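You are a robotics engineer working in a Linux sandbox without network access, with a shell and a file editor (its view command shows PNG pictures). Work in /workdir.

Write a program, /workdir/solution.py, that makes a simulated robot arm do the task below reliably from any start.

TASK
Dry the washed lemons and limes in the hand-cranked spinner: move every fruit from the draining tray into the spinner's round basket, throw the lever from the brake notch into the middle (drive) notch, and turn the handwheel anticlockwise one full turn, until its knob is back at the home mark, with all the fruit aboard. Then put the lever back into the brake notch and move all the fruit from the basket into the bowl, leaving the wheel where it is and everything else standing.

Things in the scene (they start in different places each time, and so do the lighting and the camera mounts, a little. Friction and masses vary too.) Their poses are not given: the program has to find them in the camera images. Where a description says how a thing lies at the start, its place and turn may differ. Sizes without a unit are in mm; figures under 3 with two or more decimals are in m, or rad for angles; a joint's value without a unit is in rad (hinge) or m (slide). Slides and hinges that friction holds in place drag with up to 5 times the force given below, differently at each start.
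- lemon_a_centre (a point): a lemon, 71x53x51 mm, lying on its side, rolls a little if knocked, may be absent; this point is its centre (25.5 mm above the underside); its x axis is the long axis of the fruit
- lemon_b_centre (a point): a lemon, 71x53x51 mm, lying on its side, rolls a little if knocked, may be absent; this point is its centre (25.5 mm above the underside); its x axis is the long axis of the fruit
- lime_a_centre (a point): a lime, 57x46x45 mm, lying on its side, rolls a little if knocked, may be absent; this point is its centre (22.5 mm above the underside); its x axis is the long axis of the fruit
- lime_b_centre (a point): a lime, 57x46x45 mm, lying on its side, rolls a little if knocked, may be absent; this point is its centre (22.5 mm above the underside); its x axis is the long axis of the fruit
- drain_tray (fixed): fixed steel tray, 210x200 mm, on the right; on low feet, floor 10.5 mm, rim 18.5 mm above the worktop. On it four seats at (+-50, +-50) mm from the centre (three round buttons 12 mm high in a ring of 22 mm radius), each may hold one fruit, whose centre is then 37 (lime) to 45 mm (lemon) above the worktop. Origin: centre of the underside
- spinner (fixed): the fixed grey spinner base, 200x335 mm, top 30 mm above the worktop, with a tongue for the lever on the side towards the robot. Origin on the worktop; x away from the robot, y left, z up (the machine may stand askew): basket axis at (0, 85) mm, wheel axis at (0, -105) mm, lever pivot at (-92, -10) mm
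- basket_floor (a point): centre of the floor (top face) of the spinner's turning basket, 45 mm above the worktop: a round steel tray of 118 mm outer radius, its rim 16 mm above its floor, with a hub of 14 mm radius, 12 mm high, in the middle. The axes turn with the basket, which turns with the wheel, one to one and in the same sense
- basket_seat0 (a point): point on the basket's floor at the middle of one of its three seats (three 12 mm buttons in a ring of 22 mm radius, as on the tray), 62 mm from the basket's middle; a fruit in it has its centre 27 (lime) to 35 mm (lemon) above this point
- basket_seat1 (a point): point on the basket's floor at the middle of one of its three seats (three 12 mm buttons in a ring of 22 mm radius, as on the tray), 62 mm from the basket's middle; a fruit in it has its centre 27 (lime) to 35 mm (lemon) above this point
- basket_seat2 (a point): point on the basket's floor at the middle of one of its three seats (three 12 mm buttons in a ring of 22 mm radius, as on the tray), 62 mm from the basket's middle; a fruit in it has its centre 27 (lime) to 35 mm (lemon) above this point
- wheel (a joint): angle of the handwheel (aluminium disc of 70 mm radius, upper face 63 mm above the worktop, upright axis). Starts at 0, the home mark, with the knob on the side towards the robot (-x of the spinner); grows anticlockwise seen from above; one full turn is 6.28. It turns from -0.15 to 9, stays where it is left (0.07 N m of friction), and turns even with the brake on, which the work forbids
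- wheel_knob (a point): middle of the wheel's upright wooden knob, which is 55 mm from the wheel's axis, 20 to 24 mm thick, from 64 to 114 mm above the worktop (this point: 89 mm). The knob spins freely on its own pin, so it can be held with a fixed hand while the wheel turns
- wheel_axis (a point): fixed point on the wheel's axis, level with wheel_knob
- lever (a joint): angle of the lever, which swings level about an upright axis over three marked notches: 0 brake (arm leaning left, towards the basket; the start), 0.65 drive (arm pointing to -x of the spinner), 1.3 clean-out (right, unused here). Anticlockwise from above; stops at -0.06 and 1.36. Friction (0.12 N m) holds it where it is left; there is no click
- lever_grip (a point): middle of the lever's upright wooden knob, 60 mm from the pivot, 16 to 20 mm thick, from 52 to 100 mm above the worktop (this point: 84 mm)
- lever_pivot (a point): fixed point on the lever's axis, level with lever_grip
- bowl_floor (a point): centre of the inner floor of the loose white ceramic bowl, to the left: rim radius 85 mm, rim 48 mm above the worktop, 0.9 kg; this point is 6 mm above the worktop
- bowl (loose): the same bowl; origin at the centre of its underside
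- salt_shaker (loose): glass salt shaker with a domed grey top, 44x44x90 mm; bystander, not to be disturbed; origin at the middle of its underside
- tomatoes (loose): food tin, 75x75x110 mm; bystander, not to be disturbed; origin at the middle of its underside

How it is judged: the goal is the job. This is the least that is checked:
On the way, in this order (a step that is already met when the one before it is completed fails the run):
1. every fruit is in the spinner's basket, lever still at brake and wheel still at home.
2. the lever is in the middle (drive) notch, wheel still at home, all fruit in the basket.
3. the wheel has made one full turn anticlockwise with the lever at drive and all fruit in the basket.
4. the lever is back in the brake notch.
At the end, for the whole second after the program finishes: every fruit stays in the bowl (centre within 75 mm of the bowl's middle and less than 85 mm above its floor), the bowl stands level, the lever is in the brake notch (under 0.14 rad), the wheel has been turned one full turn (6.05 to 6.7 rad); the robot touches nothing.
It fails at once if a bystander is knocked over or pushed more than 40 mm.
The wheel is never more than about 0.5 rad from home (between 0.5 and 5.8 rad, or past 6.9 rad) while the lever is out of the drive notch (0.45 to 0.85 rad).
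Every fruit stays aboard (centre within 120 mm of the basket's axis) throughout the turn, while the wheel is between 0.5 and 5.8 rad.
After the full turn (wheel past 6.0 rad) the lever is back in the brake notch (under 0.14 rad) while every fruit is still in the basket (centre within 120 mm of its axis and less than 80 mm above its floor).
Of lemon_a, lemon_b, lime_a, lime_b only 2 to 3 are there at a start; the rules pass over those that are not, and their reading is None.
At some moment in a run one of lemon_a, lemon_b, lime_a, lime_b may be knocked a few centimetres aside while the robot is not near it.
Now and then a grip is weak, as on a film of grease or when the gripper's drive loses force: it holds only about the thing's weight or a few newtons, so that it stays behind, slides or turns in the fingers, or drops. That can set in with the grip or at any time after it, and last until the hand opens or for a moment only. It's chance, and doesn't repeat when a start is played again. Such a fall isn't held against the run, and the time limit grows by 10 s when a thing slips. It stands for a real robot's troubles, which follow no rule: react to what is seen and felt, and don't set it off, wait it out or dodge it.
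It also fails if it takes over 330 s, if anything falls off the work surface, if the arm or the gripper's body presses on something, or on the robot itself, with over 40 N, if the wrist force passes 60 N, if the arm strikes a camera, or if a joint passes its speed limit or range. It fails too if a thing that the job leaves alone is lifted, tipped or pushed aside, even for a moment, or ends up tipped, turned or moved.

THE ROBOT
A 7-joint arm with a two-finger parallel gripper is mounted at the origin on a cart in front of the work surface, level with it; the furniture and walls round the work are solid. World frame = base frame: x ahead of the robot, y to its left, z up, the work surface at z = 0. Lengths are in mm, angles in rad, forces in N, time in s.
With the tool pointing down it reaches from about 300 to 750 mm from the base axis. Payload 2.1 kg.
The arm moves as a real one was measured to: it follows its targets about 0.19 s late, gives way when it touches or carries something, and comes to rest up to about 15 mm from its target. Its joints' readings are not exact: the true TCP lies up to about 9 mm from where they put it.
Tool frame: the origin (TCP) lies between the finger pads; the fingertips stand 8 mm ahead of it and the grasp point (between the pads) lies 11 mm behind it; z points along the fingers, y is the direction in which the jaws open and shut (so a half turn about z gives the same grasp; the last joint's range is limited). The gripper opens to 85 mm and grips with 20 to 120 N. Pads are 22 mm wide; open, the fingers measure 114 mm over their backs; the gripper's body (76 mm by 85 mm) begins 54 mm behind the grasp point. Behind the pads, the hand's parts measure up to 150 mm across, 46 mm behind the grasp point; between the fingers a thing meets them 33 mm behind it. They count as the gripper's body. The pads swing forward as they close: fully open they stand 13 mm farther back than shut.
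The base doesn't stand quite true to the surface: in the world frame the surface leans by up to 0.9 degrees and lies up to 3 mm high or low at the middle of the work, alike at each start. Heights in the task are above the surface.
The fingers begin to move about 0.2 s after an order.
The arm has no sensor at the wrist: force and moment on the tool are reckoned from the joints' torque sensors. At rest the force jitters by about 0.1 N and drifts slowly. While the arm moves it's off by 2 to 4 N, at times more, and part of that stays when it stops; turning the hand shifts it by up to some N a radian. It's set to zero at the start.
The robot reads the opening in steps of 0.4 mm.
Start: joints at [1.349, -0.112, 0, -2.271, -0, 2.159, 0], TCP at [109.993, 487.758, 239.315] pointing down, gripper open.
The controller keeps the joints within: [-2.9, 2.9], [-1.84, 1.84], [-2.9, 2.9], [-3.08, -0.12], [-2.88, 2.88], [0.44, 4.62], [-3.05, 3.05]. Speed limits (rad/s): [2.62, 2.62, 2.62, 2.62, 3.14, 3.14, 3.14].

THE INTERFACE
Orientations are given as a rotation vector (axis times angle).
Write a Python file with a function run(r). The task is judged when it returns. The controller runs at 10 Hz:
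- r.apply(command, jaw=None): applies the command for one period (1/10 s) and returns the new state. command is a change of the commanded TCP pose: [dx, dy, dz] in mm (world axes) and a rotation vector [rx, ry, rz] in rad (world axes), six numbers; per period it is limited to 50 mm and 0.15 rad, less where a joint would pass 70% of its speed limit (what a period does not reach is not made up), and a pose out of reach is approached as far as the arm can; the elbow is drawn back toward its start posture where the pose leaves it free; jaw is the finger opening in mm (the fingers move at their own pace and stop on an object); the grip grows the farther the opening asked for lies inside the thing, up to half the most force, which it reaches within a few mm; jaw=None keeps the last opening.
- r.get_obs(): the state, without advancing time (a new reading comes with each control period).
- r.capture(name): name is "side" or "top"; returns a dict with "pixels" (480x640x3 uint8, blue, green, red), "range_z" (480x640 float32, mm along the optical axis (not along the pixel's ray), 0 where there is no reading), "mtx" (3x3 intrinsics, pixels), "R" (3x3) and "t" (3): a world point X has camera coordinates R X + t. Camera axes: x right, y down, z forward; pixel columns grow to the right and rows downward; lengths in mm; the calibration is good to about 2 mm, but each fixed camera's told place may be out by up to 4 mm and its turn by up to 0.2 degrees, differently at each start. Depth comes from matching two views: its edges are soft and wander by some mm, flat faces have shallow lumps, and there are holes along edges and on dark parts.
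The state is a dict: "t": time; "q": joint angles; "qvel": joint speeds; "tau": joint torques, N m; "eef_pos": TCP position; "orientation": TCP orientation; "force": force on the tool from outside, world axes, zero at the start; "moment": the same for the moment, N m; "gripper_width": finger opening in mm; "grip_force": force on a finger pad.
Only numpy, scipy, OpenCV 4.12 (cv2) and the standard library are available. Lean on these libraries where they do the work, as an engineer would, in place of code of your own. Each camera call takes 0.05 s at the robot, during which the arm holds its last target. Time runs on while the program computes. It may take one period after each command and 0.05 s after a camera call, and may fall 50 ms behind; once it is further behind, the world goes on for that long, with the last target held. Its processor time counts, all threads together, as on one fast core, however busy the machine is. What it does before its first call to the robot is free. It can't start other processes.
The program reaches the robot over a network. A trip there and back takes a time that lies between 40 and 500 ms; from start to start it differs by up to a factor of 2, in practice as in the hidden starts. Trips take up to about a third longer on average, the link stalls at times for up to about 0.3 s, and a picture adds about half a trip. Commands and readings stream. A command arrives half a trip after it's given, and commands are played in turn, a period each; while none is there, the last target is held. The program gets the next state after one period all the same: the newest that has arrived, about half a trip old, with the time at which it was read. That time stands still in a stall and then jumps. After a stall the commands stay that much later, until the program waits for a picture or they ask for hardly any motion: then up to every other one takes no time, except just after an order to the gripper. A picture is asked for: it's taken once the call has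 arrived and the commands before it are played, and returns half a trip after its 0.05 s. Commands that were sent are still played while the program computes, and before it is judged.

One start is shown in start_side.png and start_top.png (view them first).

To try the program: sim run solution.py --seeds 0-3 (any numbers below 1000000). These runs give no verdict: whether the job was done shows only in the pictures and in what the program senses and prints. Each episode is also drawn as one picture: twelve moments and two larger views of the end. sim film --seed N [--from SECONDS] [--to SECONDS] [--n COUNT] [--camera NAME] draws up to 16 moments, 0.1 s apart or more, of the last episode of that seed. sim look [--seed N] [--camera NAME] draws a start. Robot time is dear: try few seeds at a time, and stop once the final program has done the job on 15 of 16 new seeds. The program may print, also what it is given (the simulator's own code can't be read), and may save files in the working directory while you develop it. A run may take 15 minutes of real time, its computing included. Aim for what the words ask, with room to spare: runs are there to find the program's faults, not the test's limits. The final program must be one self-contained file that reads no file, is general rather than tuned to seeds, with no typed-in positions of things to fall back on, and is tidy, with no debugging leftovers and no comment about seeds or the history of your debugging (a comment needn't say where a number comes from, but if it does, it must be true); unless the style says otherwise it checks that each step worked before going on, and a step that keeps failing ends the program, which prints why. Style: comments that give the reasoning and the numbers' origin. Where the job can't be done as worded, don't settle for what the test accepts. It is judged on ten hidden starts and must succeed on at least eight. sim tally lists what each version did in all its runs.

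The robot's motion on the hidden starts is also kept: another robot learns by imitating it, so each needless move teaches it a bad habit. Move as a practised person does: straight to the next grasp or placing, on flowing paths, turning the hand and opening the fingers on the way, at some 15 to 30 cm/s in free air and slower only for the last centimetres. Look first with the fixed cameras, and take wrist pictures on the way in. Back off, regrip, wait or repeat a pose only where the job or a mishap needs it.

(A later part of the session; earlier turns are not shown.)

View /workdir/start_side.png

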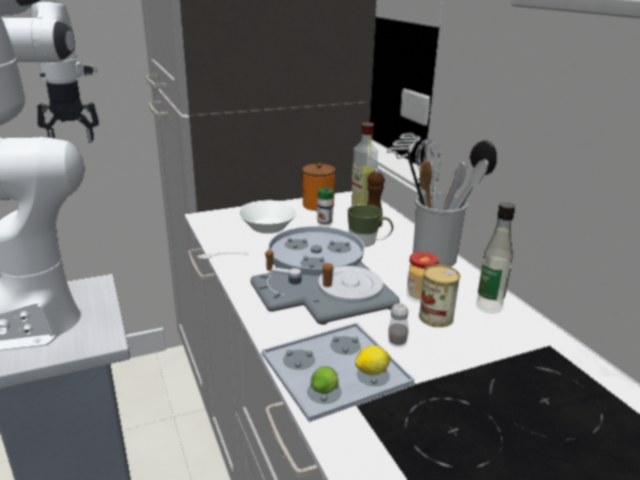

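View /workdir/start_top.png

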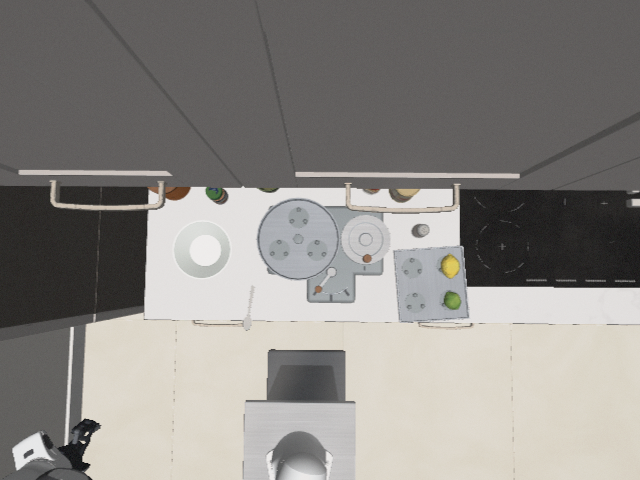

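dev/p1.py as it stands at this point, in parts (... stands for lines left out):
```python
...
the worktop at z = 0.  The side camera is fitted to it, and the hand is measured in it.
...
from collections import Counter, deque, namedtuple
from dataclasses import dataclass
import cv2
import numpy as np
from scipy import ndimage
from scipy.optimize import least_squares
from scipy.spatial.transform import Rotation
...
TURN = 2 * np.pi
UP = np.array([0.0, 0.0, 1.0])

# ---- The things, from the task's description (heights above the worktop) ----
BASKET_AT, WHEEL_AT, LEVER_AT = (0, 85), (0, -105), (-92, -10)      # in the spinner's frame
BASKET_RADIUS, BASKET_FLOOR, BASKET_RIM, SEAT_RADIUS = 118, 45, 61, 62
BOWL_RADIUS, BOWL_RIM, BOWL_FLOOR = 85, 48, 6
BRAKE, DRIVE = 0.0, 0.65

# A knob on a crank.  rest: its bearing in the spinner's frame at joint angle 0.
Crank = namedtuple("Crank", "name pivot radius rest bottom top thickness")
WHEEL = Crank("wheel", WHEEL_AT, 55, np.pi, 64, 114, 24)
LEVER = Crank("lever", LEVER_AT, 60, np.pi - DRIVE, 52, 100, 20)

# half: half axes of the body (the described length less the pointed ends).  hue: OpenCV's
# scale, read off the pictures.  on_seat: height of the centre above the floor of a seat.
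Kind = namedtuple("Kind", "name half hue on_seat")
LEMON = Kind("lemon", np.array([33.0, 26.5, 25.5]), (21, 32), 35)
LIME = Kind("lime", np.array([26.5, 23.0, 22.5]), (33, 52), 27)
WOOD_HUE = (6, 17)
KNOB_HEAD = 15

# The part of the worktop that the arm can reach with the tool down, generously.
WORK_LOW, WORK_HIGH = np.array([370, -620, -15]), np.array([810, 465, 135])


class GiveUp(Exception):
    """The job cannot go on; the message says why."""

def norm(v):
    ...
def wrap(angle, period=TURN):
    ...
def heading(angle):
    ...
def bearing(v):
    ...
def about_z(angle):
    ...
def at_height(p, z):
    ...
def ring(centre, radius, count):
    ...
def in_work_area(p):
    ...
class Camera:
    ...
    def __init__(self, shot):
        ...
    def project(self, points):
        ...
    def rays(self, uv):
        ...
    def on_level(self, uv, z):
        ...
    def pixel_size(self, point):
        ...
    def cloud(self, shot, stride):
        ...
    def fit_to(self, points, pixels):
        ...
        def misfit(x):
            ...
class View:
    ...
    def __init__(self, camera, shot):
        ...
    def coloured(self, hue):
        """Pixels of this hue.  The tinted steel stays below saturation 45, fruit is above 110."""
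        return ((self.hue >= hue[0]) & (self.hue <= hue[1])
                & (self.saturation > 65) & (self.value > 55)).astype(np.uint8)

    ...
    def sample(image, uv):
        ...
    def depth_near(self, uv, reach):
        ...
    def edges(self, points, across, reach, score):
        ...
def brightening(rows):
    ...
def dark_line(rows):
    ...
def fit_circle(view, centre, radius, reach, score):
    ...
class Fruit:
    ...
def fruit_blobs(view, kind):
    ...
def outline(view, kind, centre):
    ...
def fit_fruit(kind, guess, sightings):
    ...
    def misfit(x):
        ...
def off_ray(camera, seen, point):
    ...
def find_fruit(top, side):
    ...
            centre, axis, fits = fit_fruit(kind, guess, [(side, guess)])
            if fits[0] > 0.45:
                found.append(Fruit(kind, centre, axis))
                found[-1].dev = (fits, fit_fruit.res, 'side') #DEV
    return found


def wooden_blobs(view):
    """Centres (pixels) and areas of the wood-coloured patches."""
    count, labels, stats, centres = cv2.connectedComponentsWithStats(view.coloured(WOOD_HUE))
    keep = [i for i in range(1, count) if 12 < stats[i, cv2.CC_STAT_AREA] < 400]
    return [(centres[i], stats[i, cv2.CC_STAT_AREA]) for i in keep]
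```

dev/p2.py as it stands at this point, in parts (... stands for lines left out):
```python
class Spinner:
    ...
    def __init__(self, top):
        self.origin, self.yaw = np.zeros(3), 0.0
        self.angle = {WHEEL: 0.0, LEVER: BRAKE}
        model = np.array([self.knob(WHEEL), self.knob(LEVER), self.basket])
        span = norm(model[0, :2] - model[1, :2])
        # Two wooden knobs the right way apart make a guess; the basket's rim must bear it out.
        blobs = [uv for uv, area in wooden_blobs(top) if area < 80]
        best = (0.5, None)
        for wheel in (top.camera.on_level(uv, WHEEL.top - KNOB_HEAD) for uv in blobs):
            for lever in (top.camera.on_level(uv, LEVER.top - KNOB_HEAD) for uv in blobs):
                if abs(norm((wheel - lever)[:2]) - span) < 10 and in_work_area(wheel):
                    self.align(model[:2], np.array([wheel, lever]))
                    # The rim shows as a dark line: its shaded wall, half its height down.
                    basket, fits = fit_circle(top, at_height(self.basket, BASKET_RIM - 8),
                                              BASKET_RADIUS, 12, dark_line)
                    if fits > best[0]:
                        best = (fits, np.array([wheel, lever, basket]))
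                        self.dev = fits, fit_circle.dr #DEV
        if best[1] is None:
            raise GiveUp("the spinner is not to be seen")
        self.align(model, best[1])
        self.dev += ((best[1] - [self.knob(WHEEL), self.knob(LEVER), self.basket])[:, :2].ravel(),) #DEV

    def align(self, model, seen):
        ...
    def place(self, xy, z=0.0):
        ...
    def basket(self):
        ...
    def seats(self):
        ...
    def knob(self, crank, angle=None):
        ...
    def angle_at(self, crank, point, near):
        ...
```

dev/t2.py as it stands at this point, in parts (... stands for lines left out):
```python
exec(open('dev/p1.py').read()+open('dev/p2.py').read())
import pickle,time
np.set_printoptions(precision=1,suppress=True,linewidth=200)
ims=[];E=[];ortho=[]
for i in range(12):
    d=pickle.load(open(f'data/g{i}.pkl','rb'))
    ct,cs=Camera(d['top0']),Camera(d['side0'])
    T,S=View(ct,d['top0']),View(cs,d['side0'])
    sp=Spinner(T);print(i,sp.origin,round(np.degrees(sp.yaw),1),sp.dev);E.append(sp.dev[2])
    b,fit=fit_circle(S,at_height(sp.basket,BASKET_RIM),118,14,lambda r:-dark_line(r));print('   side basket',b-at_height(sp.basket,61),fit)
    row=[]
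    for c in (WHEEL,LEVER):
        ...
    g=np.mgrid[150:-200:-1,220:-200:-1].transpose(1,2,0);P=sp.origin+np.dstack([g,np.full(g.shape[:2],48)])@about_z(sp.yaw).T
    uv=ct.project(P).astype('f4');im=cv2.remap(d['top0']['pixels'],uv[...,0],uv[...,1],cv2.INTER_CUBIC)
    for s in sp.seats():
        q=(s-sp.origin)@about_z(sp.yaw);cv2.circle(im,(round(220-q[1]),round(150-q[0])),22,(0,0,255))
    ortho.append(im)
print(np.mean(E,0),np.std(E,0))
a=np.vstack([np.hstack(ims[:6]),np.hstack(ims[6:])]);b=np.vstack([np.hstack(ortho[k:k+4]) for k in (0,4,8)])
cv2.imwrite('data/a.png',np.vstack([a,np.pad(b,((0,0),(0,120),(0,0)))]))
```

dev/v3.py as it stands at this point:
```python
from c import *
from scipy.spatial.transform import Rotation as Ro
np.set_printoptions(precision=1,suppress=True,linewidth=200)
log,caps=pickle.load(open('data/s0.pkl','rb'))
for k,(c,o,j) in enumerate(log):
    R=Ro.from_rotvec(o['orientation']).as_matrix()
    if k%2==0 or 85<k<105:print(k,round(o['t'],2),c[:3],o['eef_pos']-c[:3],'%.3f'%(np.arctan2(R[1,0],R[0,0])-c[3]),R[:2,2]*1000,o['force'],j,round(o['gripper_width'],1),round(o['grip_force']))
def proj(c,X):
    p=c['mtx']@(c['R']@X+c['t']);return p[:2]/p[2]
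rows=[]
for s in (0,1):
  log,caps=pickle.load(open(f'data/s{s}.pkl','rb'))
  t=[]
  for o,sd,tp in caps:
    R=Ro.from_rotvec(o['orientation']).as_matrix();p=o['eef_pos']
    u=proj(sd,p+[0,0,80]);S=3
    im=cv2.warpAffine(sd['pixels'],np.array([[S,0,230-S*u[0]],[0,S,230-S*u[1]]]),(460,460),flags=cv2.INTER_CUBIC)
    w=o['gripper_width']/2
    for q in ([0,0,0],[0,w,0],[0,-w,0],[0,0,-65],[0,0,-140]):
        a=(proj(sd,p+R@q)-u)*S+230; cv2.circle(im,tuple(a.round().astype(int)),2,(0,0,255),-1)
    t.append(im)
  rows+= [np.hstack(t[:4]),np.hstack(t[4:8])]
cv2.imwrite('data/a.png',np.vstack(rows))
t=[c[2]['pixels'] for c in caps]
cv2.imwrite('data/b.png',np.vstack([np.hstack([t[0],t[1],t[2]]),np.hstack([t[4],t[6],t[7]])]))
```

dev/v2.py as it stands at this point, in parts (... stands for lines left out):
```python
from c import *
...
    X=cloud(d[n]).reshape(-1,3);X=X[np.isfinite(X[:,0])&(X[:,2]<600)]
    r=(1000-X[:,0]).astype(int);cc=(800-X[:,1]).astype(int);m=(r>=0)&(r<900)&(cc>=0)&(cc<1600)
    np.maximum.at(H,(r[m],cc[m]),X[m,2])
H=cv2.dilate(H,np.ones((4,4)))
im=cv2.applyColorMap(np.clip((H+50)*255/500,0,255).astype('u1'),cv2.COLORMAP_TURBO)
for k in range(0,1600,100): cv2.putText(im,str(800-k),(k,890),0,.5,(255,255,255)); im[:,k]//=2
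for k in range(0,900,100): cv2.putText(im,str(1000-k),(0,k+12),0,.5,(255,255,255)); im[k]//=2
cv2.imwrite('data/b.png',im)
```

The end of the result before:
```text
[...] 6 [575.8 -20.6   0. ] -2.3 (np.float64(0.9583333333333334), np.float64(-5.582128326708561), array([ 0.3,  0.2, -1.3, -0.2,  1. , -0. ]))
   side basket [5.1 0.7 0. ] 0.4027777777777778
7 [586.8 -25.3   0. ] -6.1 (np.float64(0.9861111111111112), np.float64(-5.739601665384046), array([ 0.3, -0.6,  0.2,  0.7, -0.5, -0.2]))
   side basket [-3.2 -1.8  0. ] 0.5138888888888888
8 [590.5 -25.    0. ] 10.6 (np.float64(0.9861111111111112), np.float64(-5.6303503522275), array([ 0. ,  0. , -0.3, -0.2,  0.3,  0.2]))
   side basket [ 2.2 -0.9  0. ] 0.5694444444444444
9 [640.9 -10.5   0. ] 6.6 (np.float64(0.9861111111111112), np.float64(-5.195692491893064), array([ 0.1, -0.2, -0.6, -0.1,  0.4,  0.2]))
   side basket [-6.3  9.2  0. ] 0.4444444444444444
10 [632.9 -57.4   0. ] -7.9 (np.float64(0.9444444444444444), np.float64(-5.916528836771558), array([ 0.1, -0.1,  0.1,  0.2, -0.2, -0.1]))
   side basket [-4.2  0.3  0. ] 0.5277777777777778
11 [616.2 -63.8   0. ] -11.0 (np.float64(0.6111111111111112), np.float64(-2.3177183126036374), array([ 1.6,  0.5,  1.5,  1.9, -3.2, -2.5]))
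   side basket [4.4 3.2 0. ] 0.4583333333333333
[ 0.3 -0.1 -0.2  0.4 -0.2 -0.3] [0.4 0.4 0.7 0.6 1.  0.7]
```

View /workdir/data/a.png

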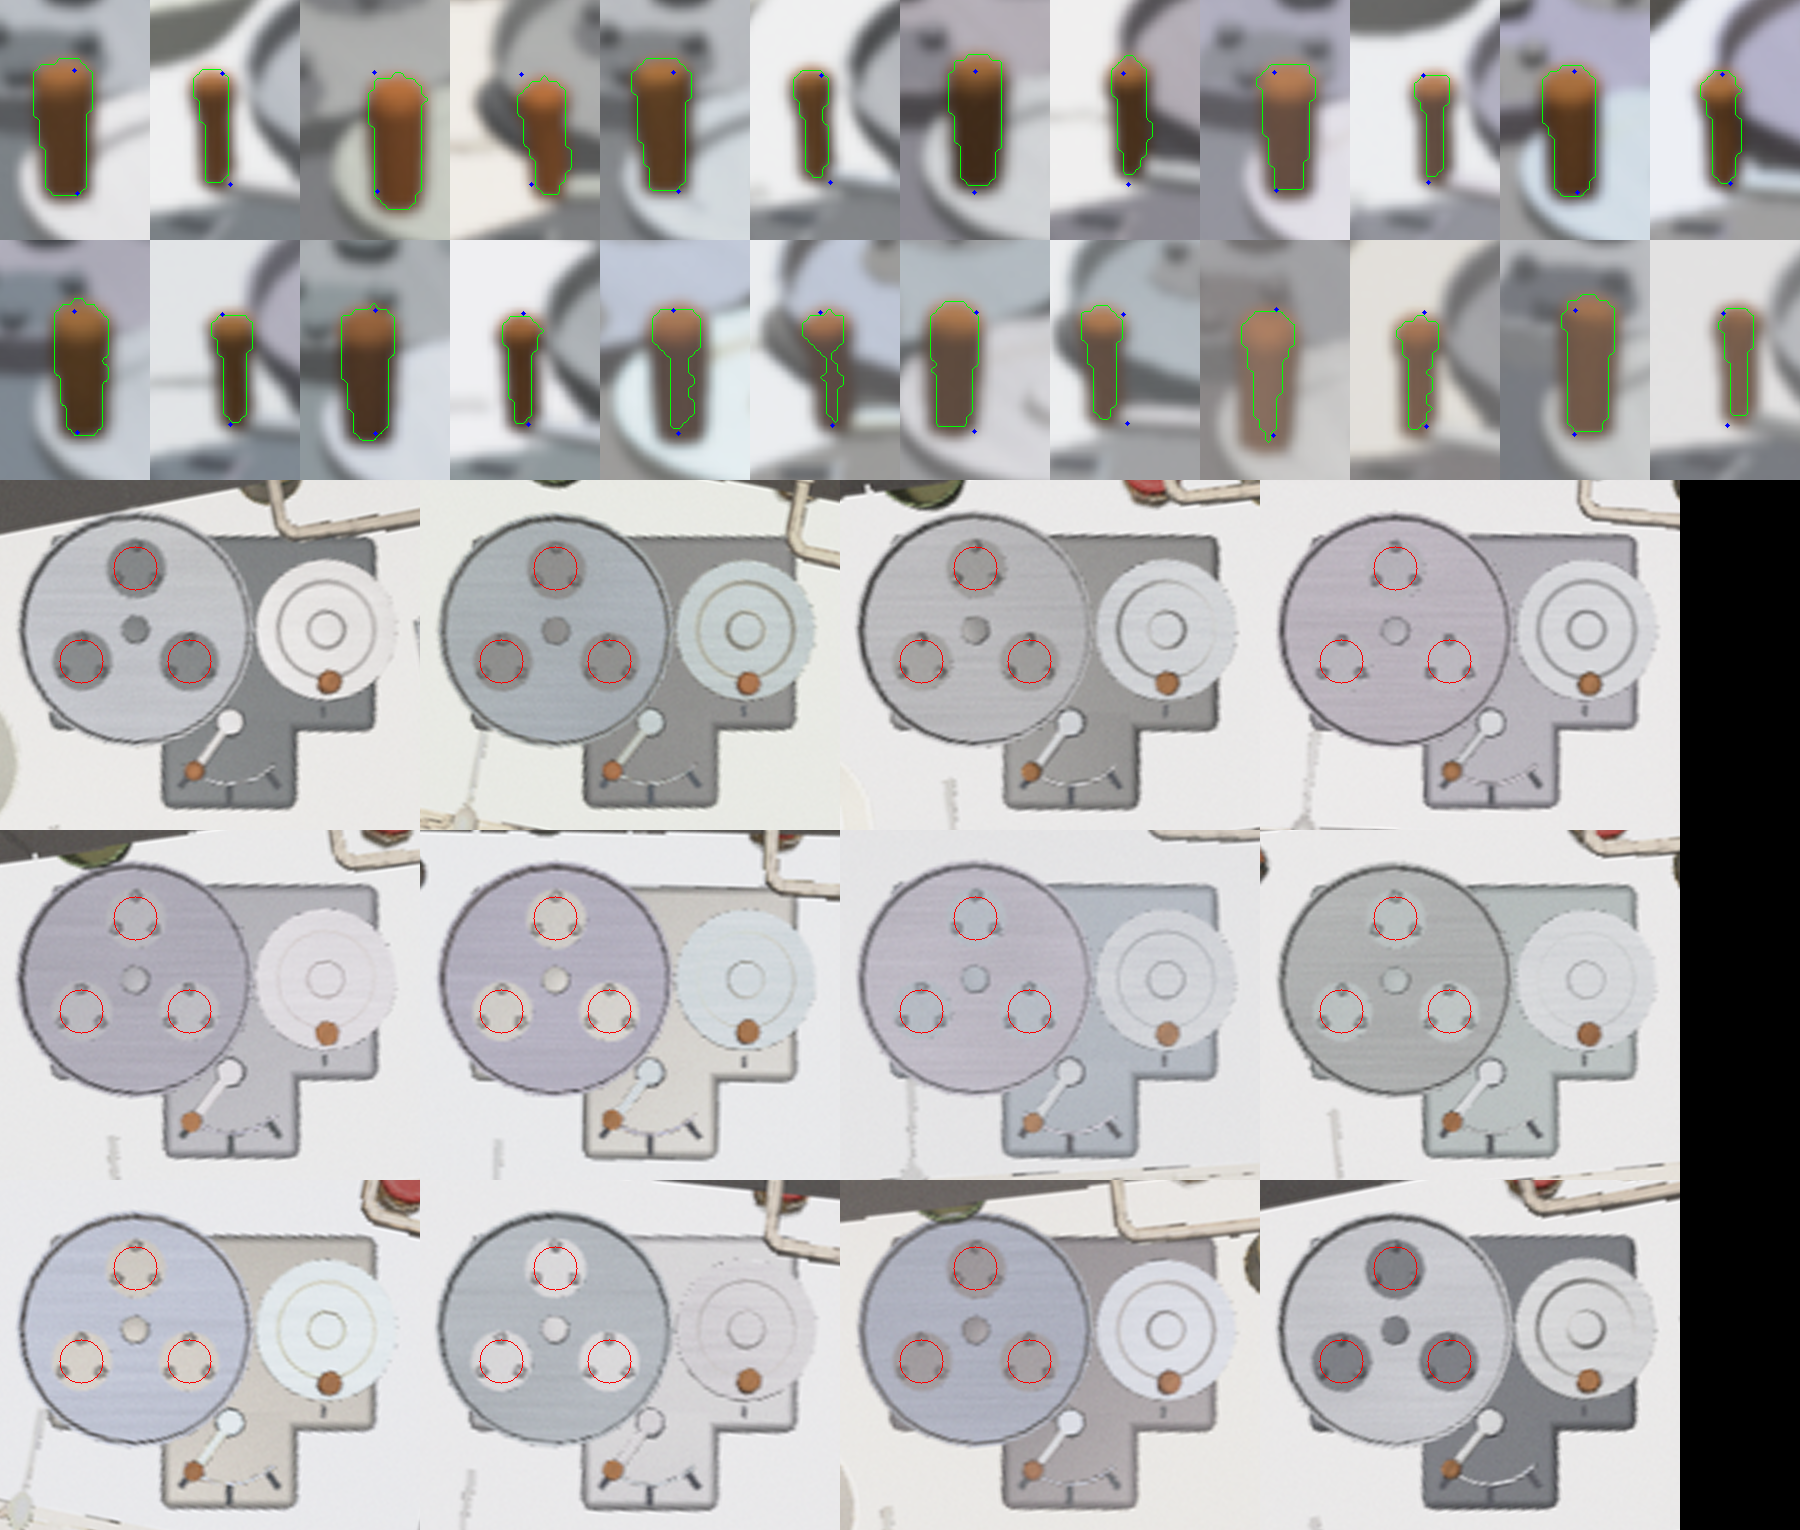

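```bash
cd /workdir; python3 - <<'E'
s=open('dev/p1.py').read()
s=s.replace("KNOB_HEAD = 15\n","")
i=s.index("def wooden_blobs")
s=s[:i]+'''def knob_heads(view, crank):
    """Places where the ball-shaped head of this crank's knob may be, judged by one picture."""
    camera, zoom = view.camera, 4
    height, radius = crank.top - crank.thickness / 2, crank.thickness / 2
    count, labels, stats, centres = cv2.connectedComponentsWithStats(view.coloured(WOOD_HUE))
    heads = []
    for label in np.flatnonzero((stats[:, 4] > 12) & (stats[:, 4] < 400)):
        rough = camera.on_level(centres[label], height)
        if not in_work_area(rough):
            continue
        u, v, width, tall = stats[label, :4] + [-2, -2, 4, 4]
        box = np.s_[max(v, 0):v + tall, max(u, 0):u + width]
        near = ndimage.binary_dilation(labels[box] == label) & (view.hue[box] <= WOOD_HUE[1])
        chroma = view.saturation[box] * view.value[box].astype(np.float32) * near
        chroma = cv2.resize(chroma, None, fx=zoom, fy=zoom)
        # From the side the stem is in shade, but the head's upper half is a crisp half disc
        # in both cameras.  A half disc's centroid lies 4r/(3 pi) from its centre.
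        rows, columns = np.nonzero(chroma > chroma.max() / 2)
        r = zoom * radius / camera.pixel_size(rough)
        upper = rows < rows.min() + r
        if 0.7 < upper.sum() / (np.pi * r * r / 2) < 1.35:
            middle = np.array([columns[upper].mean(), rows[upper].mean() + 4 * r / (3 * np.pi)])
            heads.append(camera.on_level((middle + 0.5) / zoom - 0.5 + [u, v], height))
    return heads


def find_bowl(points):
    """Middle of the bowl: where the top camera's height map looks most like its hollow cone."""
    cell, reach = 3, 33
    points = points[in_work_area(points)]
    # The map runs past the work area, since the bowl may stand at its very edge.
    corner = WORK_LOW[:2] - cell * reach
    shape = ((WORK_HIGH - WORK_LOW)[:2] // cell + 2 * reach).astype(int)
    heights = np.zeros(shape, np.float32)
    np.maximum.at(heights, tuple(((points[:, :2] - corner) / cell).round().astype(int).T),
                  points[:, 2].astype(np.float32))
    heights = cv2.morphologyEx(heights, cv2.MORPH_CLOSE, np.ones((2, 2)), anchor=(0, 0))
    r = cell * norm(np.mgrid[-reach:reach + 1, -reach:reach + 1].T)
    cone = np.interp(r, [BOWL_FLAT, BOWL_RADIUS - 5, BOWL_RADIUS + 10], [BOWL_FLOOR, 40, 0])
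    match = cv2.matchTemplate(np.minimum(heights, BOWL_RIM), cone.astype(np.float32),
                              cv2.TM_SQDIFF) / cone.size
    least, _, (column, row), _ = cv2.minMaxLoc(match)
    find_bowl.dev = least ** .5, np.sqrt(np.percentile(match, 3)) #DEV
    if least > 12 ** 2:
        raise GiveUp("the bowl is not to be seen")
    return at_height(corner + cell * (np.array([row, column]) + reach), 0)
'''
s=s.replace("    heights = cv2.morphologyEx(heights, cv2.MORPH_CLOSE, np.ones((2, 2)), anchor=(0, 0))\n","    heights = cv2.medianBlur(heights, 3)\n")
s=s.replace("BRAKE, DRIVE =","BOWL_FLAT = 47                          # radius of its flat floor, read off the pictures\nBRAKE, DRIVE =")
open('dev/p1.py','w').write(s)
s=open('dev/p2.py').read()
s=s.replace('''        blobs = [uv for uv, area in wooden_blobs(top) if area < 80]
''','''        levers = knob_heads(top, LEVER)
''').replace("(top.camera.on_level(uv, WHEEL.top - KNOB_HEAD) for uv in blobs)","knob_heads(top, WHEEL)").replace("(top.camera.on_level(uv, LEVER.top - KNOB_HEAD) for uv in blobs)","levers").replace(" and in_work_area(wheel)","").replace("BASKET_RADIUS, 12, dark_line","BASKET_RADIUS - 6, 10, dark_line").replace("its shaded wall, half its height down.","its shaded inner wall, 6 mm in, 8 mm down.")
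open('dev/p2.py','w').write(s)
E
cat > dev/t2.py <<'E'
exec(open('dev/p1.py').read()+open('dev/p2.py').read())
import pickle,time
np.set_printoptions(precision=1,suppress=True,linewidth=200)
E=[];ims=[];RES=[]
def setup(top,side,pr=print):
    ct,cs=Camera(top),Camera(side)
    T,S=View(ct,top),View(cs,side)
    sp=Spinner(T);pr(sp.origin,round(np.degrees(sp.yaw),1),sp.dev[0],sp.dev[2]);E.append(sp.dev[2])
    P=[];U=[]
    for c in (WHEEL,LEVER):
        k=sp.knob(c)-UP*c.thickness/2
        h=[x for x in knob_heads(S,c) if off_ray(cs,x,k)<20]
        if len(h)!=1: pr('   !!',c.name,h);continue
        P.append(k);U.append(cs.project(h[0]))
    for f in find_fruit(T,S):
        if f.centre[2]>60: continue
        z=10.2+f.kind.on_seat
        a=fit_fruit(f.kind,f.centre,[(T,f.centre)])[0];b=fit_fruit(f.kind,f.centre,[(S,f.centre)])[0]
        P.append(ct.on_level(ct.project(a),z));U.append(cs.project(b))
    P,U=np.array(P),np.array(U);pr('  before',(cs.project(P)-U).ravel());RES.append((cs.project(P)-U)[:3].ravel())
    cs.fit_to(P,U);pr('  after ',(cs.project(P)-U).ravel())
    pr('  ',[(f.kind.name,round(float(f.centre[2]),1),f.dev[0]) for f in find_fruit(T,S)])
    return ct,cs,sp
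if __name__=='__main__':
  for i in range(12):
    d=pickle.load(open(f'data/g{i}.pkl','rb'))
    ct,cs,sp=setup(d['top0'],d['side0'])
    b=find_bowl(ct.cloud(d['top0'],1)[0]);print('   bowl',b,np.array(find_bowl.dev))
    g=np.mgrid[120:-120:-1,120:-120:-1].transpose(1,2,0);P=b+np.dstack([g,np.full(g.shape[:2],48)])
    uv=ct.project(P).astype('f4');im=cv2.remap(d['top0']['pixels'],uv[...,0],uv[...,1],cv2.INTER_CUBIC)
    for k in range(0,360,30):cv2.ellipse(im,(120,120),(85,85),0,k,k+10,(0,0,255))
    ims.append(im)
  print(np.mean(E,0),np.std(E,0),np.mean(RES,0),np.std(RES,0))
  cv2.imwrite('data/a.png',np.vstack([np.hstack(ims[:6]),np.hstack(ims[6:])]))
E
python3 dev/t2.py
cat > dev/t3.py <<'E'
from t2 import *
rows=[]
for s in (0,1):
  log,caps=pickle.load(open(f'data/s{s}.pkl','rb'))
  ct,cs,sp=setup(caps[0][2],caps[0][1],lambda *a:0)
  r1=[];r2=[]
  for o,sd,tp in caps[1:]:
    R=Rotation.from_rotvec(o['orientation']).as_matrix();p=o['eef_pos']
    g=np.mgrid[65:-65:-.5,65:-65:-.5].transpose(1,2,0);P=p-R[:,2]*355+np.dstack([g,np.zeros(g.shape[:2])])
    uv=ct.project(P).astype('f4');im=cv2.remap(tp['pixels'],uv[...,0],uv[...,1],cv2.INTER_CUBIC)
    for k in range(0,360,30):cv2.ellipse(im,(130,130),(66,66),0,k,k+6,(0,0,255))
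    r1.append(im)
    X=ct.cloud(tp,1)[0];m=norm(X[:,:2]-(p-R[:,2]*355)[:2])<20;m&=X[:,2]>300
    if m.any():print(s,'cap h',np.median(X[m,2])-p[2])
    v=p-cs.eye;v[2]=0;v/=norm(v);l=np.cross(v,UP)
    g=np.mgrid[260:-20:-.5,-65:65:.5].transpose(1,2,0);P=p-R[:,2]*g[...,:1]+l*g[...,1:]
    uv=cs.project(P).astype('f4');im=cv2.remap(sd['pixels'],uv[...,0],uv[...,1],cv2.INTER_CUBIC)
    im=(255*(im/255.)**.6).astype('u1')
    for x in(-37.5,37.5): im[::8,round(130+2*x)]=(0,0,255)
    for a in np.linspace(-1.4,1.4,15):
        q=p-R[:,2]*165.4+44*(l*np.sin(a)-v*np.cos(a));ray=q-cs.eye;q=cs.eye+ray*((p-cs.eye)@v)/(ray@v)-p
        cv2.circle(im,(round(130+2*(q@l+(q[2]*R[:,2])@l)),round(520-2*q[2])),1,(0,255,0),-1)
    r2.append(im)
  rows+=[np.hstack(r1),np.hstack(r2)]
cv2.imwrite('data/b.png',np.vstack(rows))
E
python3 dev/t3.py
```

View /workdir/data/a.png

View /workdir/data/b.png

```text
[635.1 -67.9   0. ] -11.1 0.9305555555555556 [-0.1  0.6 -1.1 -0.7  1.2  0.1]
  before [ 1.4  1.2  1.7  0.4  1.5 -0.7  1.4 -0.6  1.3 -1. ]
  after  [ 0.   1.2  0.2  0.2 -0.1 -0.1 -0.  -0.4 -0.  -0.4]
   [('lemon', 44.7, array([1., 1.])), ('lemon', 44.5, array([1., 1.])), ('lime', 35.9, array([1., 1.]))]
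   bowl [562. 238.   0.] [ 5.7 16.8]
[597.4   2.2   0. ] 10.0 0.9722222222222222 [-0.2  0.4  0.4 -0.1 -0.2 -0.3]
  before [-4.2 -1.3 -3.6 -1.5 -5.  -3.2 -4.6 -4.2 -5.  -3.1]
  after  [-0.   0.6  0.   0.2 -0.3 -0.4  0.1 -0.7  0.1  0.2]
   [('lemon', 44.3, array([1., 1.])), ('lime', 35.4, array([0.9, 1. ])), ('lime', 36.7, array([0.9, 1. ]))]
   bowl [523. 331.   0.] [ 8.3 17. ]
[613.2   1.2   0. ] -9.6 0.9444444444444444 [ 0.  -0.4 -1.2 -0.   1.2  0.4]
  before [1.3 1.8 1.6 0.9 1.8 0.5 1.7 1.  1.7 1.5]
  after  [-0.2  0.7  0.2 -0.3  0.1 -0.6  0.1 -0.1 -0.1  0.3]
   [('lemon', 44.0, array([1., 1.])), ('lemon', 95.0, array([0.7])), ('lime', 36.1, array([1. , 0.9])), ('lime', 37.8, array([1., 1.]))]
   bowl [466. 304.   0.] [ 8.  16.9]
[587.1 -34.2   0. ] 1.4 1.0 [ 0.2 -0.6 -0.1  0.4 -0.1  0.1]
  before [-1.1  2.4 -1.2  2.1  0.4  2.3  0.   3.2]
  after  [-0.5  0.1 -0.3 -0.2  0.4 -0.3  0.3  0.5]
   [('lemon', 44.5, array([1., 1.])), ('lemon', 95.0, array([0.7])), ('lime', 37.1, array([0.9, 1. ]))]
   bowl [517. 322.   0.] [ 7.4 16.4]
[609.9   6.9   0. ] -9.9 0.9861111111111112 [-0.1  0.  -0.7 -0.3  0.8  0.2]
  before [-2.5  1.  -1.7  0.3 -3.3 -0.4 -3.1  0.1]
  after  [-0.   0.6  0.4 -0.1 -0.1 -0.4 -0.3  0. ]
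   [('lemon', 44.4, array([1., 1.])), ('lime', 35.8, array([0.9, 0.8]))]
   bowl [547. 343.   0.] [ 6.6 16.5]
[632.4  -5.1   0. ] 0.1 0.9861111111111112 [-0.2  0.3 -0.2 -0.5  0.3  0.1]
  before [ 0.3  0.3  0.3 -0.  -0.6 -1.3  0.3  0.1]
  after  [ 0.2  0.3  0.1 -0.1 -0.4 -0.8  0.2  0.5]
   [('lemon', 43.8, array([1., 1.])), ('lime', 38.8, array([1. , 0.9]))]
   bowl [520. 313.   0.] [ 6.9 16.3]
[575.  -21.2   0. ] -2.6 0.9722222222222222 [-0.3  0.6 -1.2 -1.1  1.5  0.5]
  before [-1.5  1.  -1.6 -0.  -0.7 -1.3 -0.3  0.1]
  after  [-0.3  1.  -0.3 -0.2  0.1 -1.2  0.4  0.2]
   [('lemon', 41.7, array([0.9, 1. ])), ('lemon', 92.7, array([0.5])), ('lime', 36.7, array([0.9, 0.9]))]
   bowl [583. 304.   0.] [ 8.1 16.2]
[586.  -25.6   0. ] -6.4 0.9861111111111112 [-0. -0.  0.  0. -0.  0.]
  before [ 0.7  0.1  0.3 -0.5  2.  -0.9  1.6 -1.5  2.1 -0.1]
  after  [-0.3  0.7 -0.4 -0.1  0.2 -0.2  0.1 -0.8  0.3  0.4]
   [('lemon', 44.9, array([1., 1.])), ('lemon', 43.3, array([1. , 0.9])), ('lime', 37.6, array([1., 1.]))]
   bowl [601. 328.   0.] [ 7.3 17. ]
[589.6 -25.3   0. ] 10.3 0.9861111111111112 [-0.1  0.4 -0.6 -0.7  0.7  0.3]
  before [-1.   0.5 -0.9 -0.1 -1.   0.2 -0.7  1.1 -1.   0.5]
  after  [-0.1  0.1  0.  -0.4 -0.1 -0.3  0.2  0.6 -0.1 -0. ]
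   [('lemon', 44.6, array([0.9, 1. ])), ('lime', 40.6, array([1. , 0.6])), ('lime', 39.9, array([1. , 0.6]))]
   bowl [613. 313.   0.] [ 7.8 16.6]
[640.2 -10.8   0. ] 6.5 1.0 [ 0.2 -0.2 -1.2 -0.4  1.   0.6]
  before [3.1 1.3 3.6 0.9 4.  1.1 3.3 0.7 3.6 1.9]
  after  [-0.2  0.1  0.3 -0.3  0.2 -0.1 -0.3 -0.5  0.   0.8]
   [('lemon', 44.8, array([1., 1.])), ('lemon', 44.5, array([1., 1.])), ('lime', 36.6, array([1. , 0.6]))]
   bowl [463. 304.   0.] [10.2 16.8]
[631.5 -58.    0. ] -8.3 0.9861111111111112 [-0.3 -0.2 -0.4 -0.4  0.8  0.6]
  before [ 0.4 -0.4  0.6 -0.9  0.9 -3.3  1.2 -1.8]
  after  [-0.2  1.  -0.1  0.2  0.2 -1.5  0.2  0. ]
   [('lemon', 41.8, array([0.9, 1. ])), ('lemon', 44.5, array([0.8, 1. ]))]
   bowl [493. 253.   0.] [ 8.  16.4]
[616.2 -62.9   0. ] -11.1 0.6944444444444444 [ 0.5 -0.5  0.1  0.9 -0.6 -0.4]
  before [-2.8  1.5 -2.4  0.8 -2.5 -0.4 -2.6 -0.1 -2.8  1.4]
  after  [-0.3  0.8 -0.1  0.   0.2 -0.9  0.  -0.7  0.1  0.9]
   [('lemon', 43.9, array([1., 1.])), ('lemon', 43.5, array([1., 1.])), ('lime', 37.4, array([1. , 0.7]))]
   bowl [460. 304.   0.] [ 8.3 16.8]
[-0.   0.  -0.5 -0.2  0.6  0.2] [0.2 0.4 0.6 0.5 0.6 0.3] [-0.5  0.8 -0.3  0.2 -0.2 -0.6] [2.  1.  1.9 0.9 2.4 1.5]
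0 cap h 340.3192896982985
0 cap h 341.66762464723246
0 cap h 341.02578288175505
0 cap h 340.03085967070444
0 cap h 923.1336193514339
0 cap h 343.4192808031114
0 cap h 342.3725593122323
1 cap h 338.38308573028746
1 cap h 338.3208629242497
1 cap h 338.48374769406564
1 cap h 337.40615077885417
1 cap h 342.63288117098057
1 cap h 344.2153894552293
1 cap h 339.87200985933094
```

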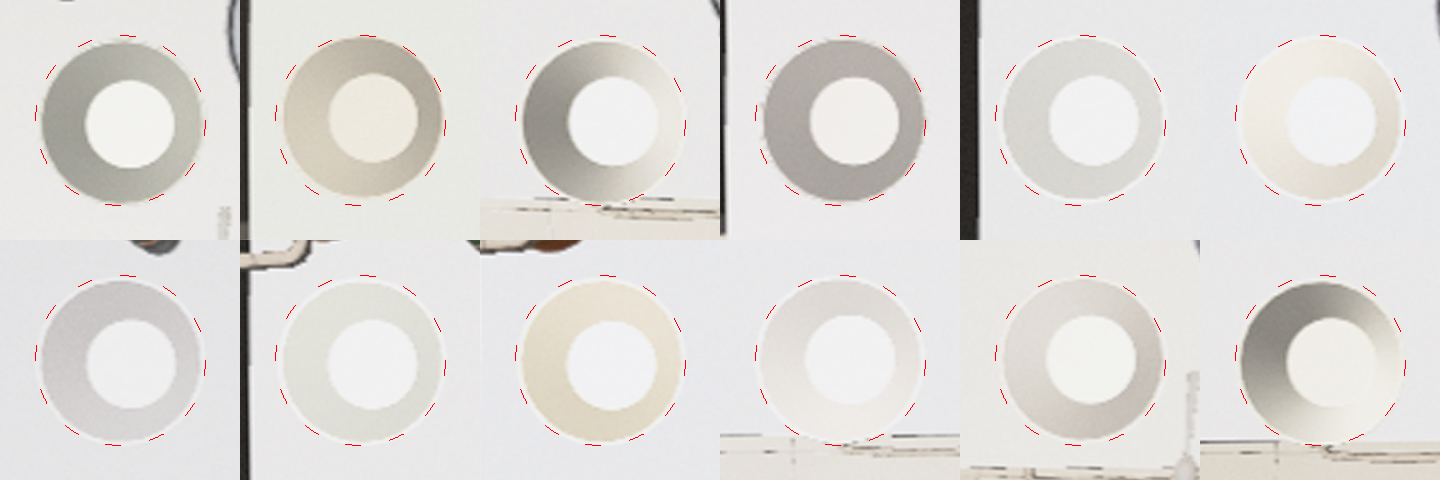

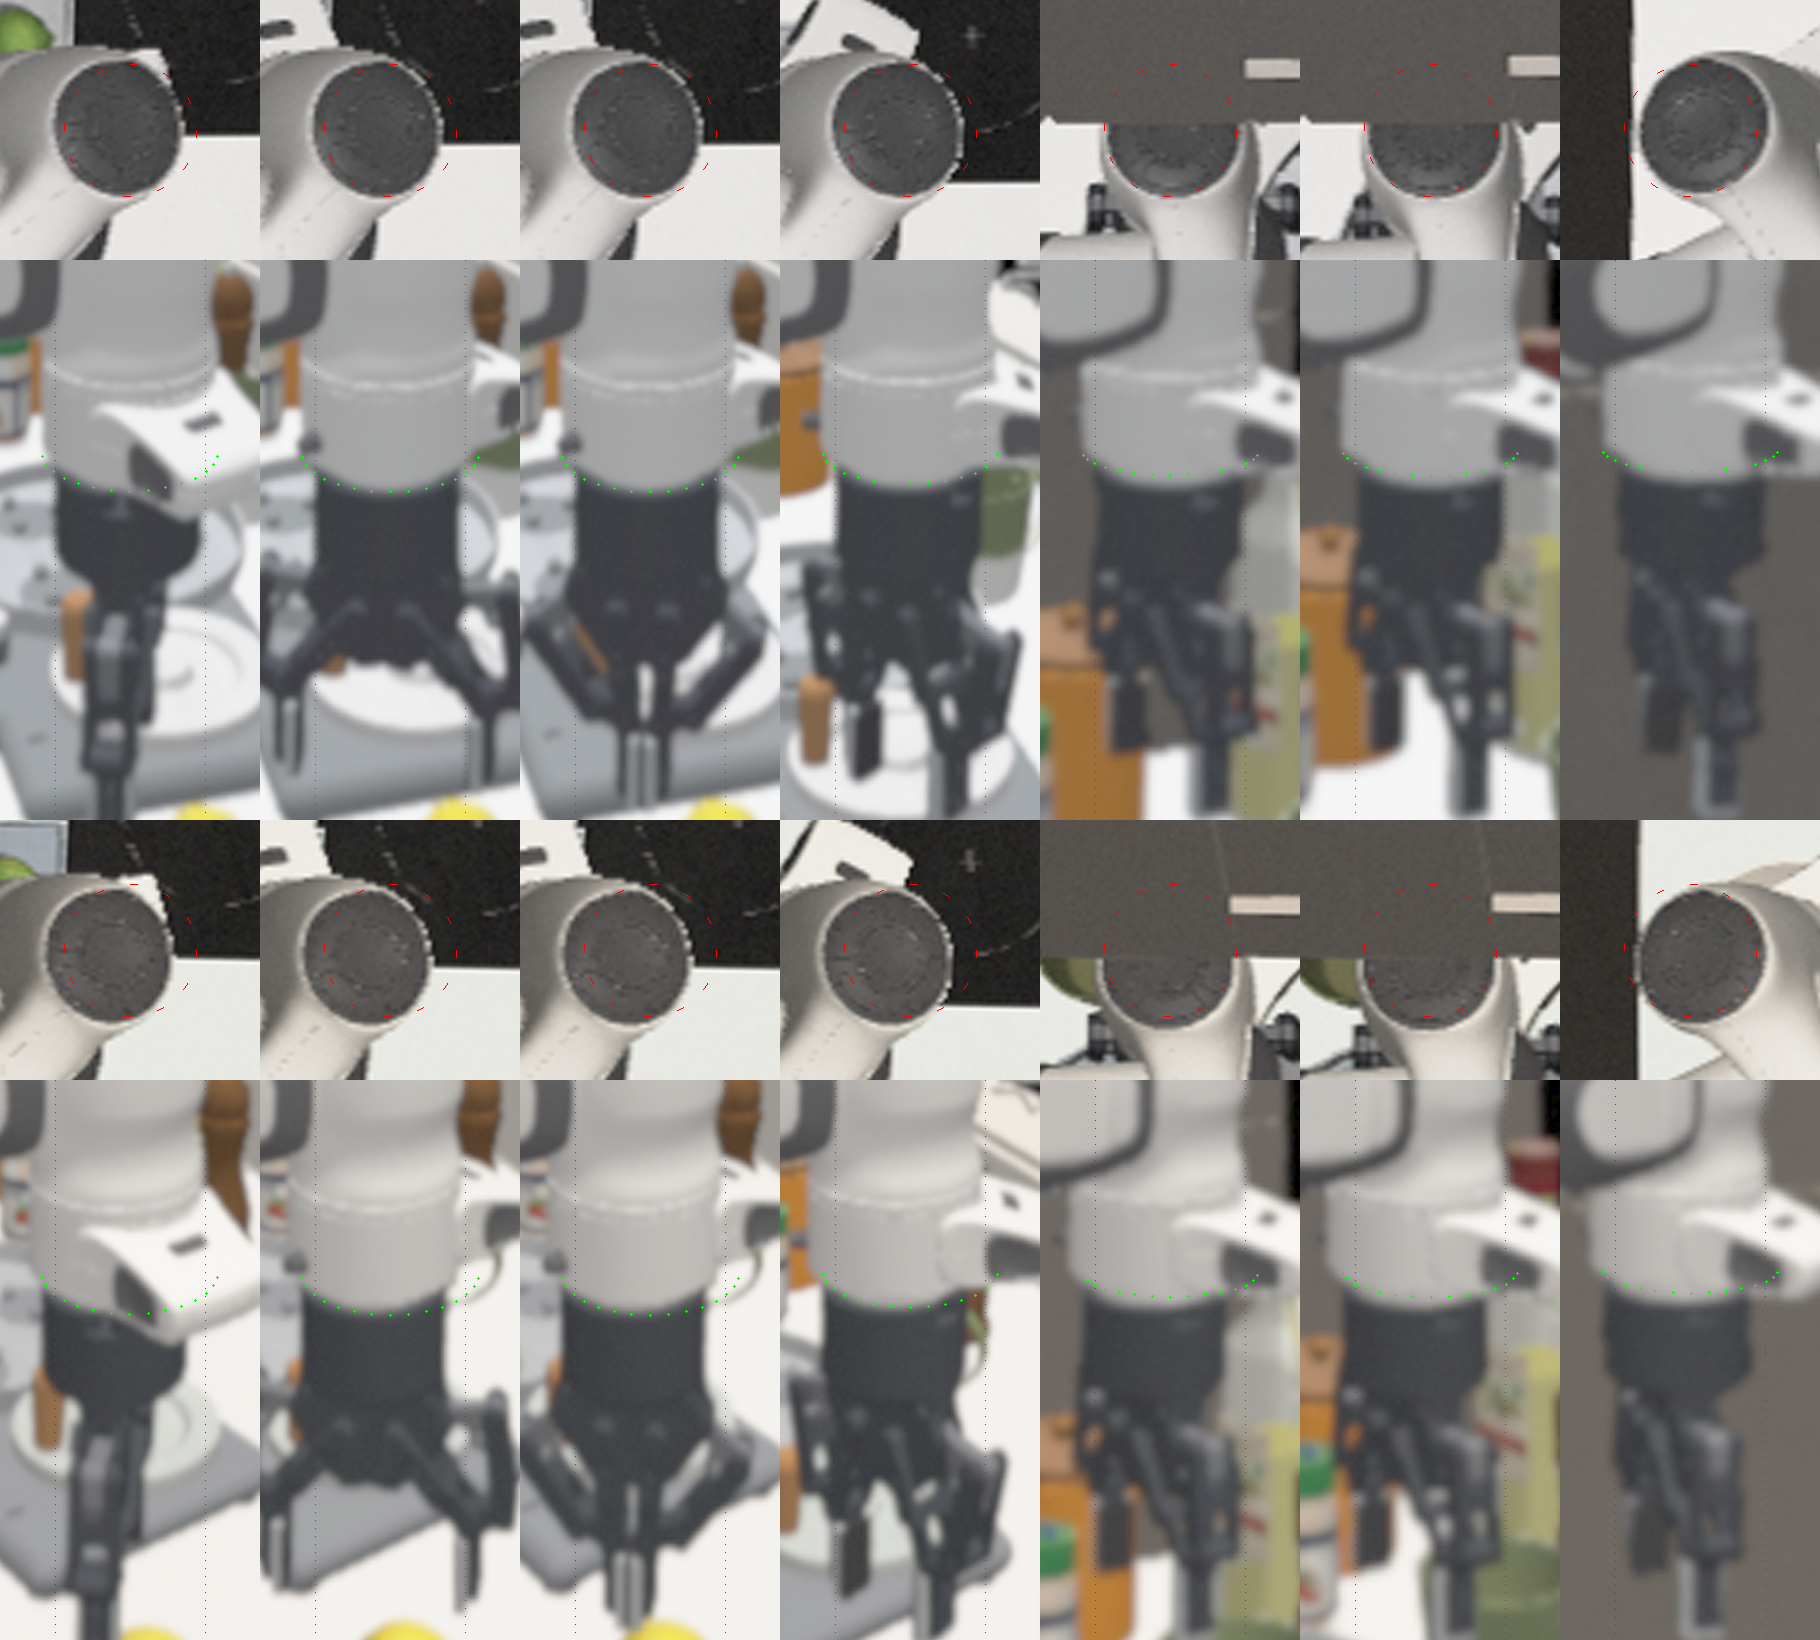

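```bash
cd /workdir; cat > dev/p3.py <<'E'


def hand_offset(top, top_state, side, side_state):
    """From where the joint readings put the TCP to where it is in the scene; None if unsure.

    The top camera sees the dark round cap on the wrist, the side camera the gripper's black
    body and the white flange above it.  All lie on the tool's axis.  Each edge found gives
    one linear equation for the offset.
    """
    rows, places = [], []

    def measure(view, points, across):
        found, scores = view.edges(points, across, 18, brightening)
        sight = points - view.camera.eye
        sight /= norm(sight)[:, None]
        # Sliding along the edge or along the line of sight does not show in the picture.
        normal = np.cross(sight, np.cross(across, axis) if abs(across[0] @ axis) < 0.5
                          else np.cross(points - tcp, axis))
        if view is side and abs(across[0] @ axis) < 0.5:
            normal = np.cross(sight, axis)
        rows.append((normal / (normal * across).sum(1)[:, None])[scores > 0.03])
        places.append(found[scores > 0.03])
E
cat > dev/p3.py <<'E'


def hand_offset(top, top_state, side, side_state):
    """From where the joint readings put the TCP to where it is in the scene; None if unsure.

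    The top camera sees the dark round cap on the wrist, the side camera the gripper's black
    body and the white flange above it.  All are centred on the tool's axis.
    """
    def equations(view, points, along, across):
        """Each dark-to-bright edge found gives one linear equation for the offset."""
        found, scores = view.edges(points, across, 18, brightening)
        # Sliding along the edge or along the line of sight does not show in the picture.
        normal = np.cross(points - view.camera.eye, along)
        normal /= (normal * across).sum(1)[:, None]
        return np.c_[normal, found][scores > 0.03]

    tcp, tool = top_state["eef_pos"], Rotation.from_rotvec(top_state["orientation"]).as_matrix()
    out = heading(np.arange(36) * TURN / 36) @ tool.T
    cap = equations(top, tcp - CAP_HEIGHT * tool[:, 2] + CAP_RADIUS * out,
                    np.cross(out, tool[:, 2]), out)

    tcp, tool = side_state["eef_pos"], Rotation.from_rotvec(side_state["orientation"]).as_matrix()
    back, facing = -tool[:, 2], bearing(side.camera.eye - tcp)
    guide = tcp + tool @ GUIDE_GRIP

    def in_view(points):
        """The arm's guiding grip sticks out of the flange and hides what is behind it."""
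        in_front = (guide - tcp) @ heading(facing) > -20
        return np.array([not in_front or off_ray(side.camera, p, guide) > 42 for p in points])

    out = heading(facing + np.linspace(-0.85, 0.85, 18))
    out -= np.outer(out @ back, back)
    points = tcp + FLANGE_HEIGHT * back + FLANGE_RADIUS * out
    flange = equations(side, points[in_view(points)], np.cross(out, back)[in_view(points)], back)
    out = np.repeat(heading(facing + np.array([-1, 1]) * np.pi / 2), 12, axis=0)
    points = tcp + np.outer(np.tile(np.linspace(122, 150, 12), 2), back) + BODY_RADIUS * out
    body = equations(side, points[in_view(points)], back, out[in_view(points)])

    groups = (cap, flange, body)
    system = np.vstack(groups)
    offset = np.zeros(3)
    for scale in (4, 1):                # widely tolerant first, then strict
        offset = least_squares(lambda x: system[:, :3] @ x - system[:, 3], offset,
                               loss="cauchy", f_scale=scale).x
    agree = [np.sum(np.abs(g[:, :3] @ offset - g[:, 3]) < 2.5) for g in groups]
    hand_offset.dev = offset, agree, [len(g) for g in groups], np.array([np.median(g[:, 3] - g[:, :3] @ offset) if len(g) else 0 for g in groups]) #DEV
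    return offset if agree[0] >= 20 and agree[1] >= 4 and norm(offset) < 20 else None
E
python3 - <<'E'
s=open('/workdir/dev/p1.py').read()
s=s.replace("# The part of the worktop","""# ---- The wrist, measured in the pictures; heights are behind the TCP ----
CAP_HEIGHT, CAP_RADIUS = 338, 32
FLANGE_HEIGHT, FLANGE_RADIUS = 165, 44
BODY_RADIUS = 36
GUIDE_GRIP = np.array([48, 48, -182])   # its middle, in the tool frame

# The part of the worktop""")
s=s.replace("if least > 12 ** 2","if least > 14 ** 2")
s=s.replace("(self.saturation > 65)","(self.saturation > 52)")
open('/workdir/dev/p1.py','w').write(s)
E
sed -i "1s/.*/exec(open('dev\/p1.py').read()+open('dev\/p2.py').read()+open('dev\/p3.py').read())/" dev/t2.py
python3 dev/t2.py | grep -v -E "before|bowl"
cat > dev/t3.py <<'E'
from t2 import *
for s in (0,1):
  log,caps=pickle.load(open(f'data/s{s}.pkl','rb'))
  ct,cs,sp=setup(caps[0][2],caps[0][1],lambda *a:0)
  for o,sd,tp in caps[1:]:
    r=hand_offset(View(ct,tp),o,View(cs,sd),o);print(s,o['eef_pos'],r is not None,*hand_offset.dev)
E
python3 dev/t3.py
```

```text
[635.1 -67.9   0. ] -11.1 0.9305555555555556 [-0.1  0.6 -1.1 -0.7  1.2  0.1]
  after  [ 0.   1.1  0.2  0.1  0.1 -0.3 -0.1  0.  -0.2 -0.6]
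   [('lemon', 44.4, array([1., 1.])), ('lemon', 44.6, array([1., 1.])), ('lime', 36.0, array([1., 1.]))]
[597.4   2.2   0. ] 10.0 0.9722222222222222 [-0.2  0.4  0.4 -0.1 -0.2 -0.3]
  after  [-0.   0.6 -0.   0.2 -0.2 -0.4  0.1 -0.9 -0.   0.3]
   [('lemon', 44.8, array([0.9, 1. ])), ('lime', 35.1, array([1., 1.])), ('lime', 37.5, array([0.9, 1. ]))]
[613.2   1.2   0. ] -9.6 0.9444444444444444 [ 0.  -0.4 -1.2 -0.   1.2  0.4]
  after  [-0.3  0.7  0.2 -0.2  0.2 -0.5  0.  -0.2 -0.1  0.3]
   [('lemon', 44.4, array([1., 1.])), ('lemon', 96.4, array([0.8])), ('lime', 37.0, array([1., 1.])), ('lime', 37.6, array([1., 1.]))]
[587.1 -34.2   0. ] 1.4 1.0 [ 0.2 -0.6 -0.1  0.4 -0.1  0.1]
  after  [-0.5  0.2 -0.3 -0.2  0.5 -0.3  0.2  0.4]
   [('lemon', 44.6, array([1., 1.])), ('lemon', 94.2, array([0.6])), ('lime', 38.0, array([1., 1.]))]
[609.9   6.9   0. ] -9.9 0.9861111111111112 [-0.1  0.  -0.7 -0.3  0.8  0.2]
  after  [-0.   0.7  0.4 -0.1 -0.2 -0.4 -0.1 -0. ]
   [('lemon', 44.6, array([1., 1.])), ('lime', 36.8, array([1. , 0.9]))]
[632.4  -5.1   0. ] 0.1 0.9861111111111112 [-0.2  0.3 -0.2 -0.5  0.3  0.1]
  after  [ 0.2  0.3  0.1 -0.1 -0.3 -0.9  0.   0.5]
   [('lemon', 43.5, array([1., 1.])), ('lime', 37.8, array([1., 1.]))]
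[575.  -21.3   0. ] -2.6 0.9722222222222222 [-0.3  0.5 -1.2 -1.1  1.5  0.5]
  after  [-0.2  1.1 -0.3 -0.1  0.1 -1.   0.3  0.1]
   [('lemon', 42.8, array([1., 1.])), ('lemon', 93.2, array([0.6])), ('lime', 37.4, array([1., 1.]))]
[586.  -25.6   0. ] -6.4 0.9861111111111112 [-0. -0.  0.  0. -0.  0.]
  after  [-0.2  0.6 -0.4 -0.2  0.1 -0.1  0.1 -0.8  0.4  0.4]
   [('lemon', 45.0, array([1., 1.])), ('lemon', 43.2, array([1. , 0.9])), ('lime', 37.6, array([1., 1.]))]
[589.6 -25.3   0. ] 10.3 0.9861111111111112 [-0.1  0.4 -0.6 -0.7  0.7  0.3]
  after  [-0.1  0.2  0.  -0.4 -0.  -0.2  0.   0.5  0.1 -0.1]
   [('lemon', 44.8, array([1., 1.])), ('lime', 38.8, array([1. , 0.9])), ('lime', 35.8, array([1. , 0.9]))]
[640.2 -10.8   0. ] 6.5 1.0 [ 0.2 -0.2 -1.2 -0.4  1.   0.6]
  after  [-0.1  0.2  0.3 -0.2  0.4 -0.2 -0.3 -0.3 -0.1  0.6]
   [('lemon', 44.6, array([1., 1.])), ('lemon', 44.8, array([1., 1.])), ('lime', 38.6, array([1., 1.]))]
[631.5 -58.    0. ] -8.3 0.9861111111111112 [-0.3 -0.2 -0.4 -0.4  0.8  0.6]
  after  [-0.3  1.1 -0.2  0.2  0.3 -1.4  0.2 -0.1]
   [('lemon', 42.4, array([1., 1.])), ('lemon', 45.2, array([0.9, 1. ]))]
[616.2 -62.9   0. ] -11.1 0.6944444444444444 [ 0.5 -0.5  0.1  0.9 -0.6 -0.4]
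  after  [-0.3  0.8 -0.2  0.1  0.1 -0.8  0.1 -0.8  0.   0.9]
   [('lemon', 43.8, array([1., 1.])), ('lemon', 43.7, array([1., 1.])), ('lime', 39.1, array([1. , 0.9]))]
[-0.   0.  -0.5 -0.2  0.5  0.2] [0.2 0.4 0.6 0.5 0.6 0.3] [-0.5  0.8 -0.3  0.2 -0.2 -0.6] [2.  1.  1.9 0.9 2.5 1.5]
Traceback (most recent call last):
  File "/workdir/dev/t3.py", line 6, in <module>
    r=hand_offset(View(ct,tp),o,View(cs,sd),o);print(s,o['eef_pos'],r is not None,*hand_offset.dev)
  File "<string>", line 434, in hand_offset
  File "<string>", line 411, in equations
  File "<string>", line 172, in edges
ValueError: operands could not be broadcast together with shapes (3,1) (37,1)
```

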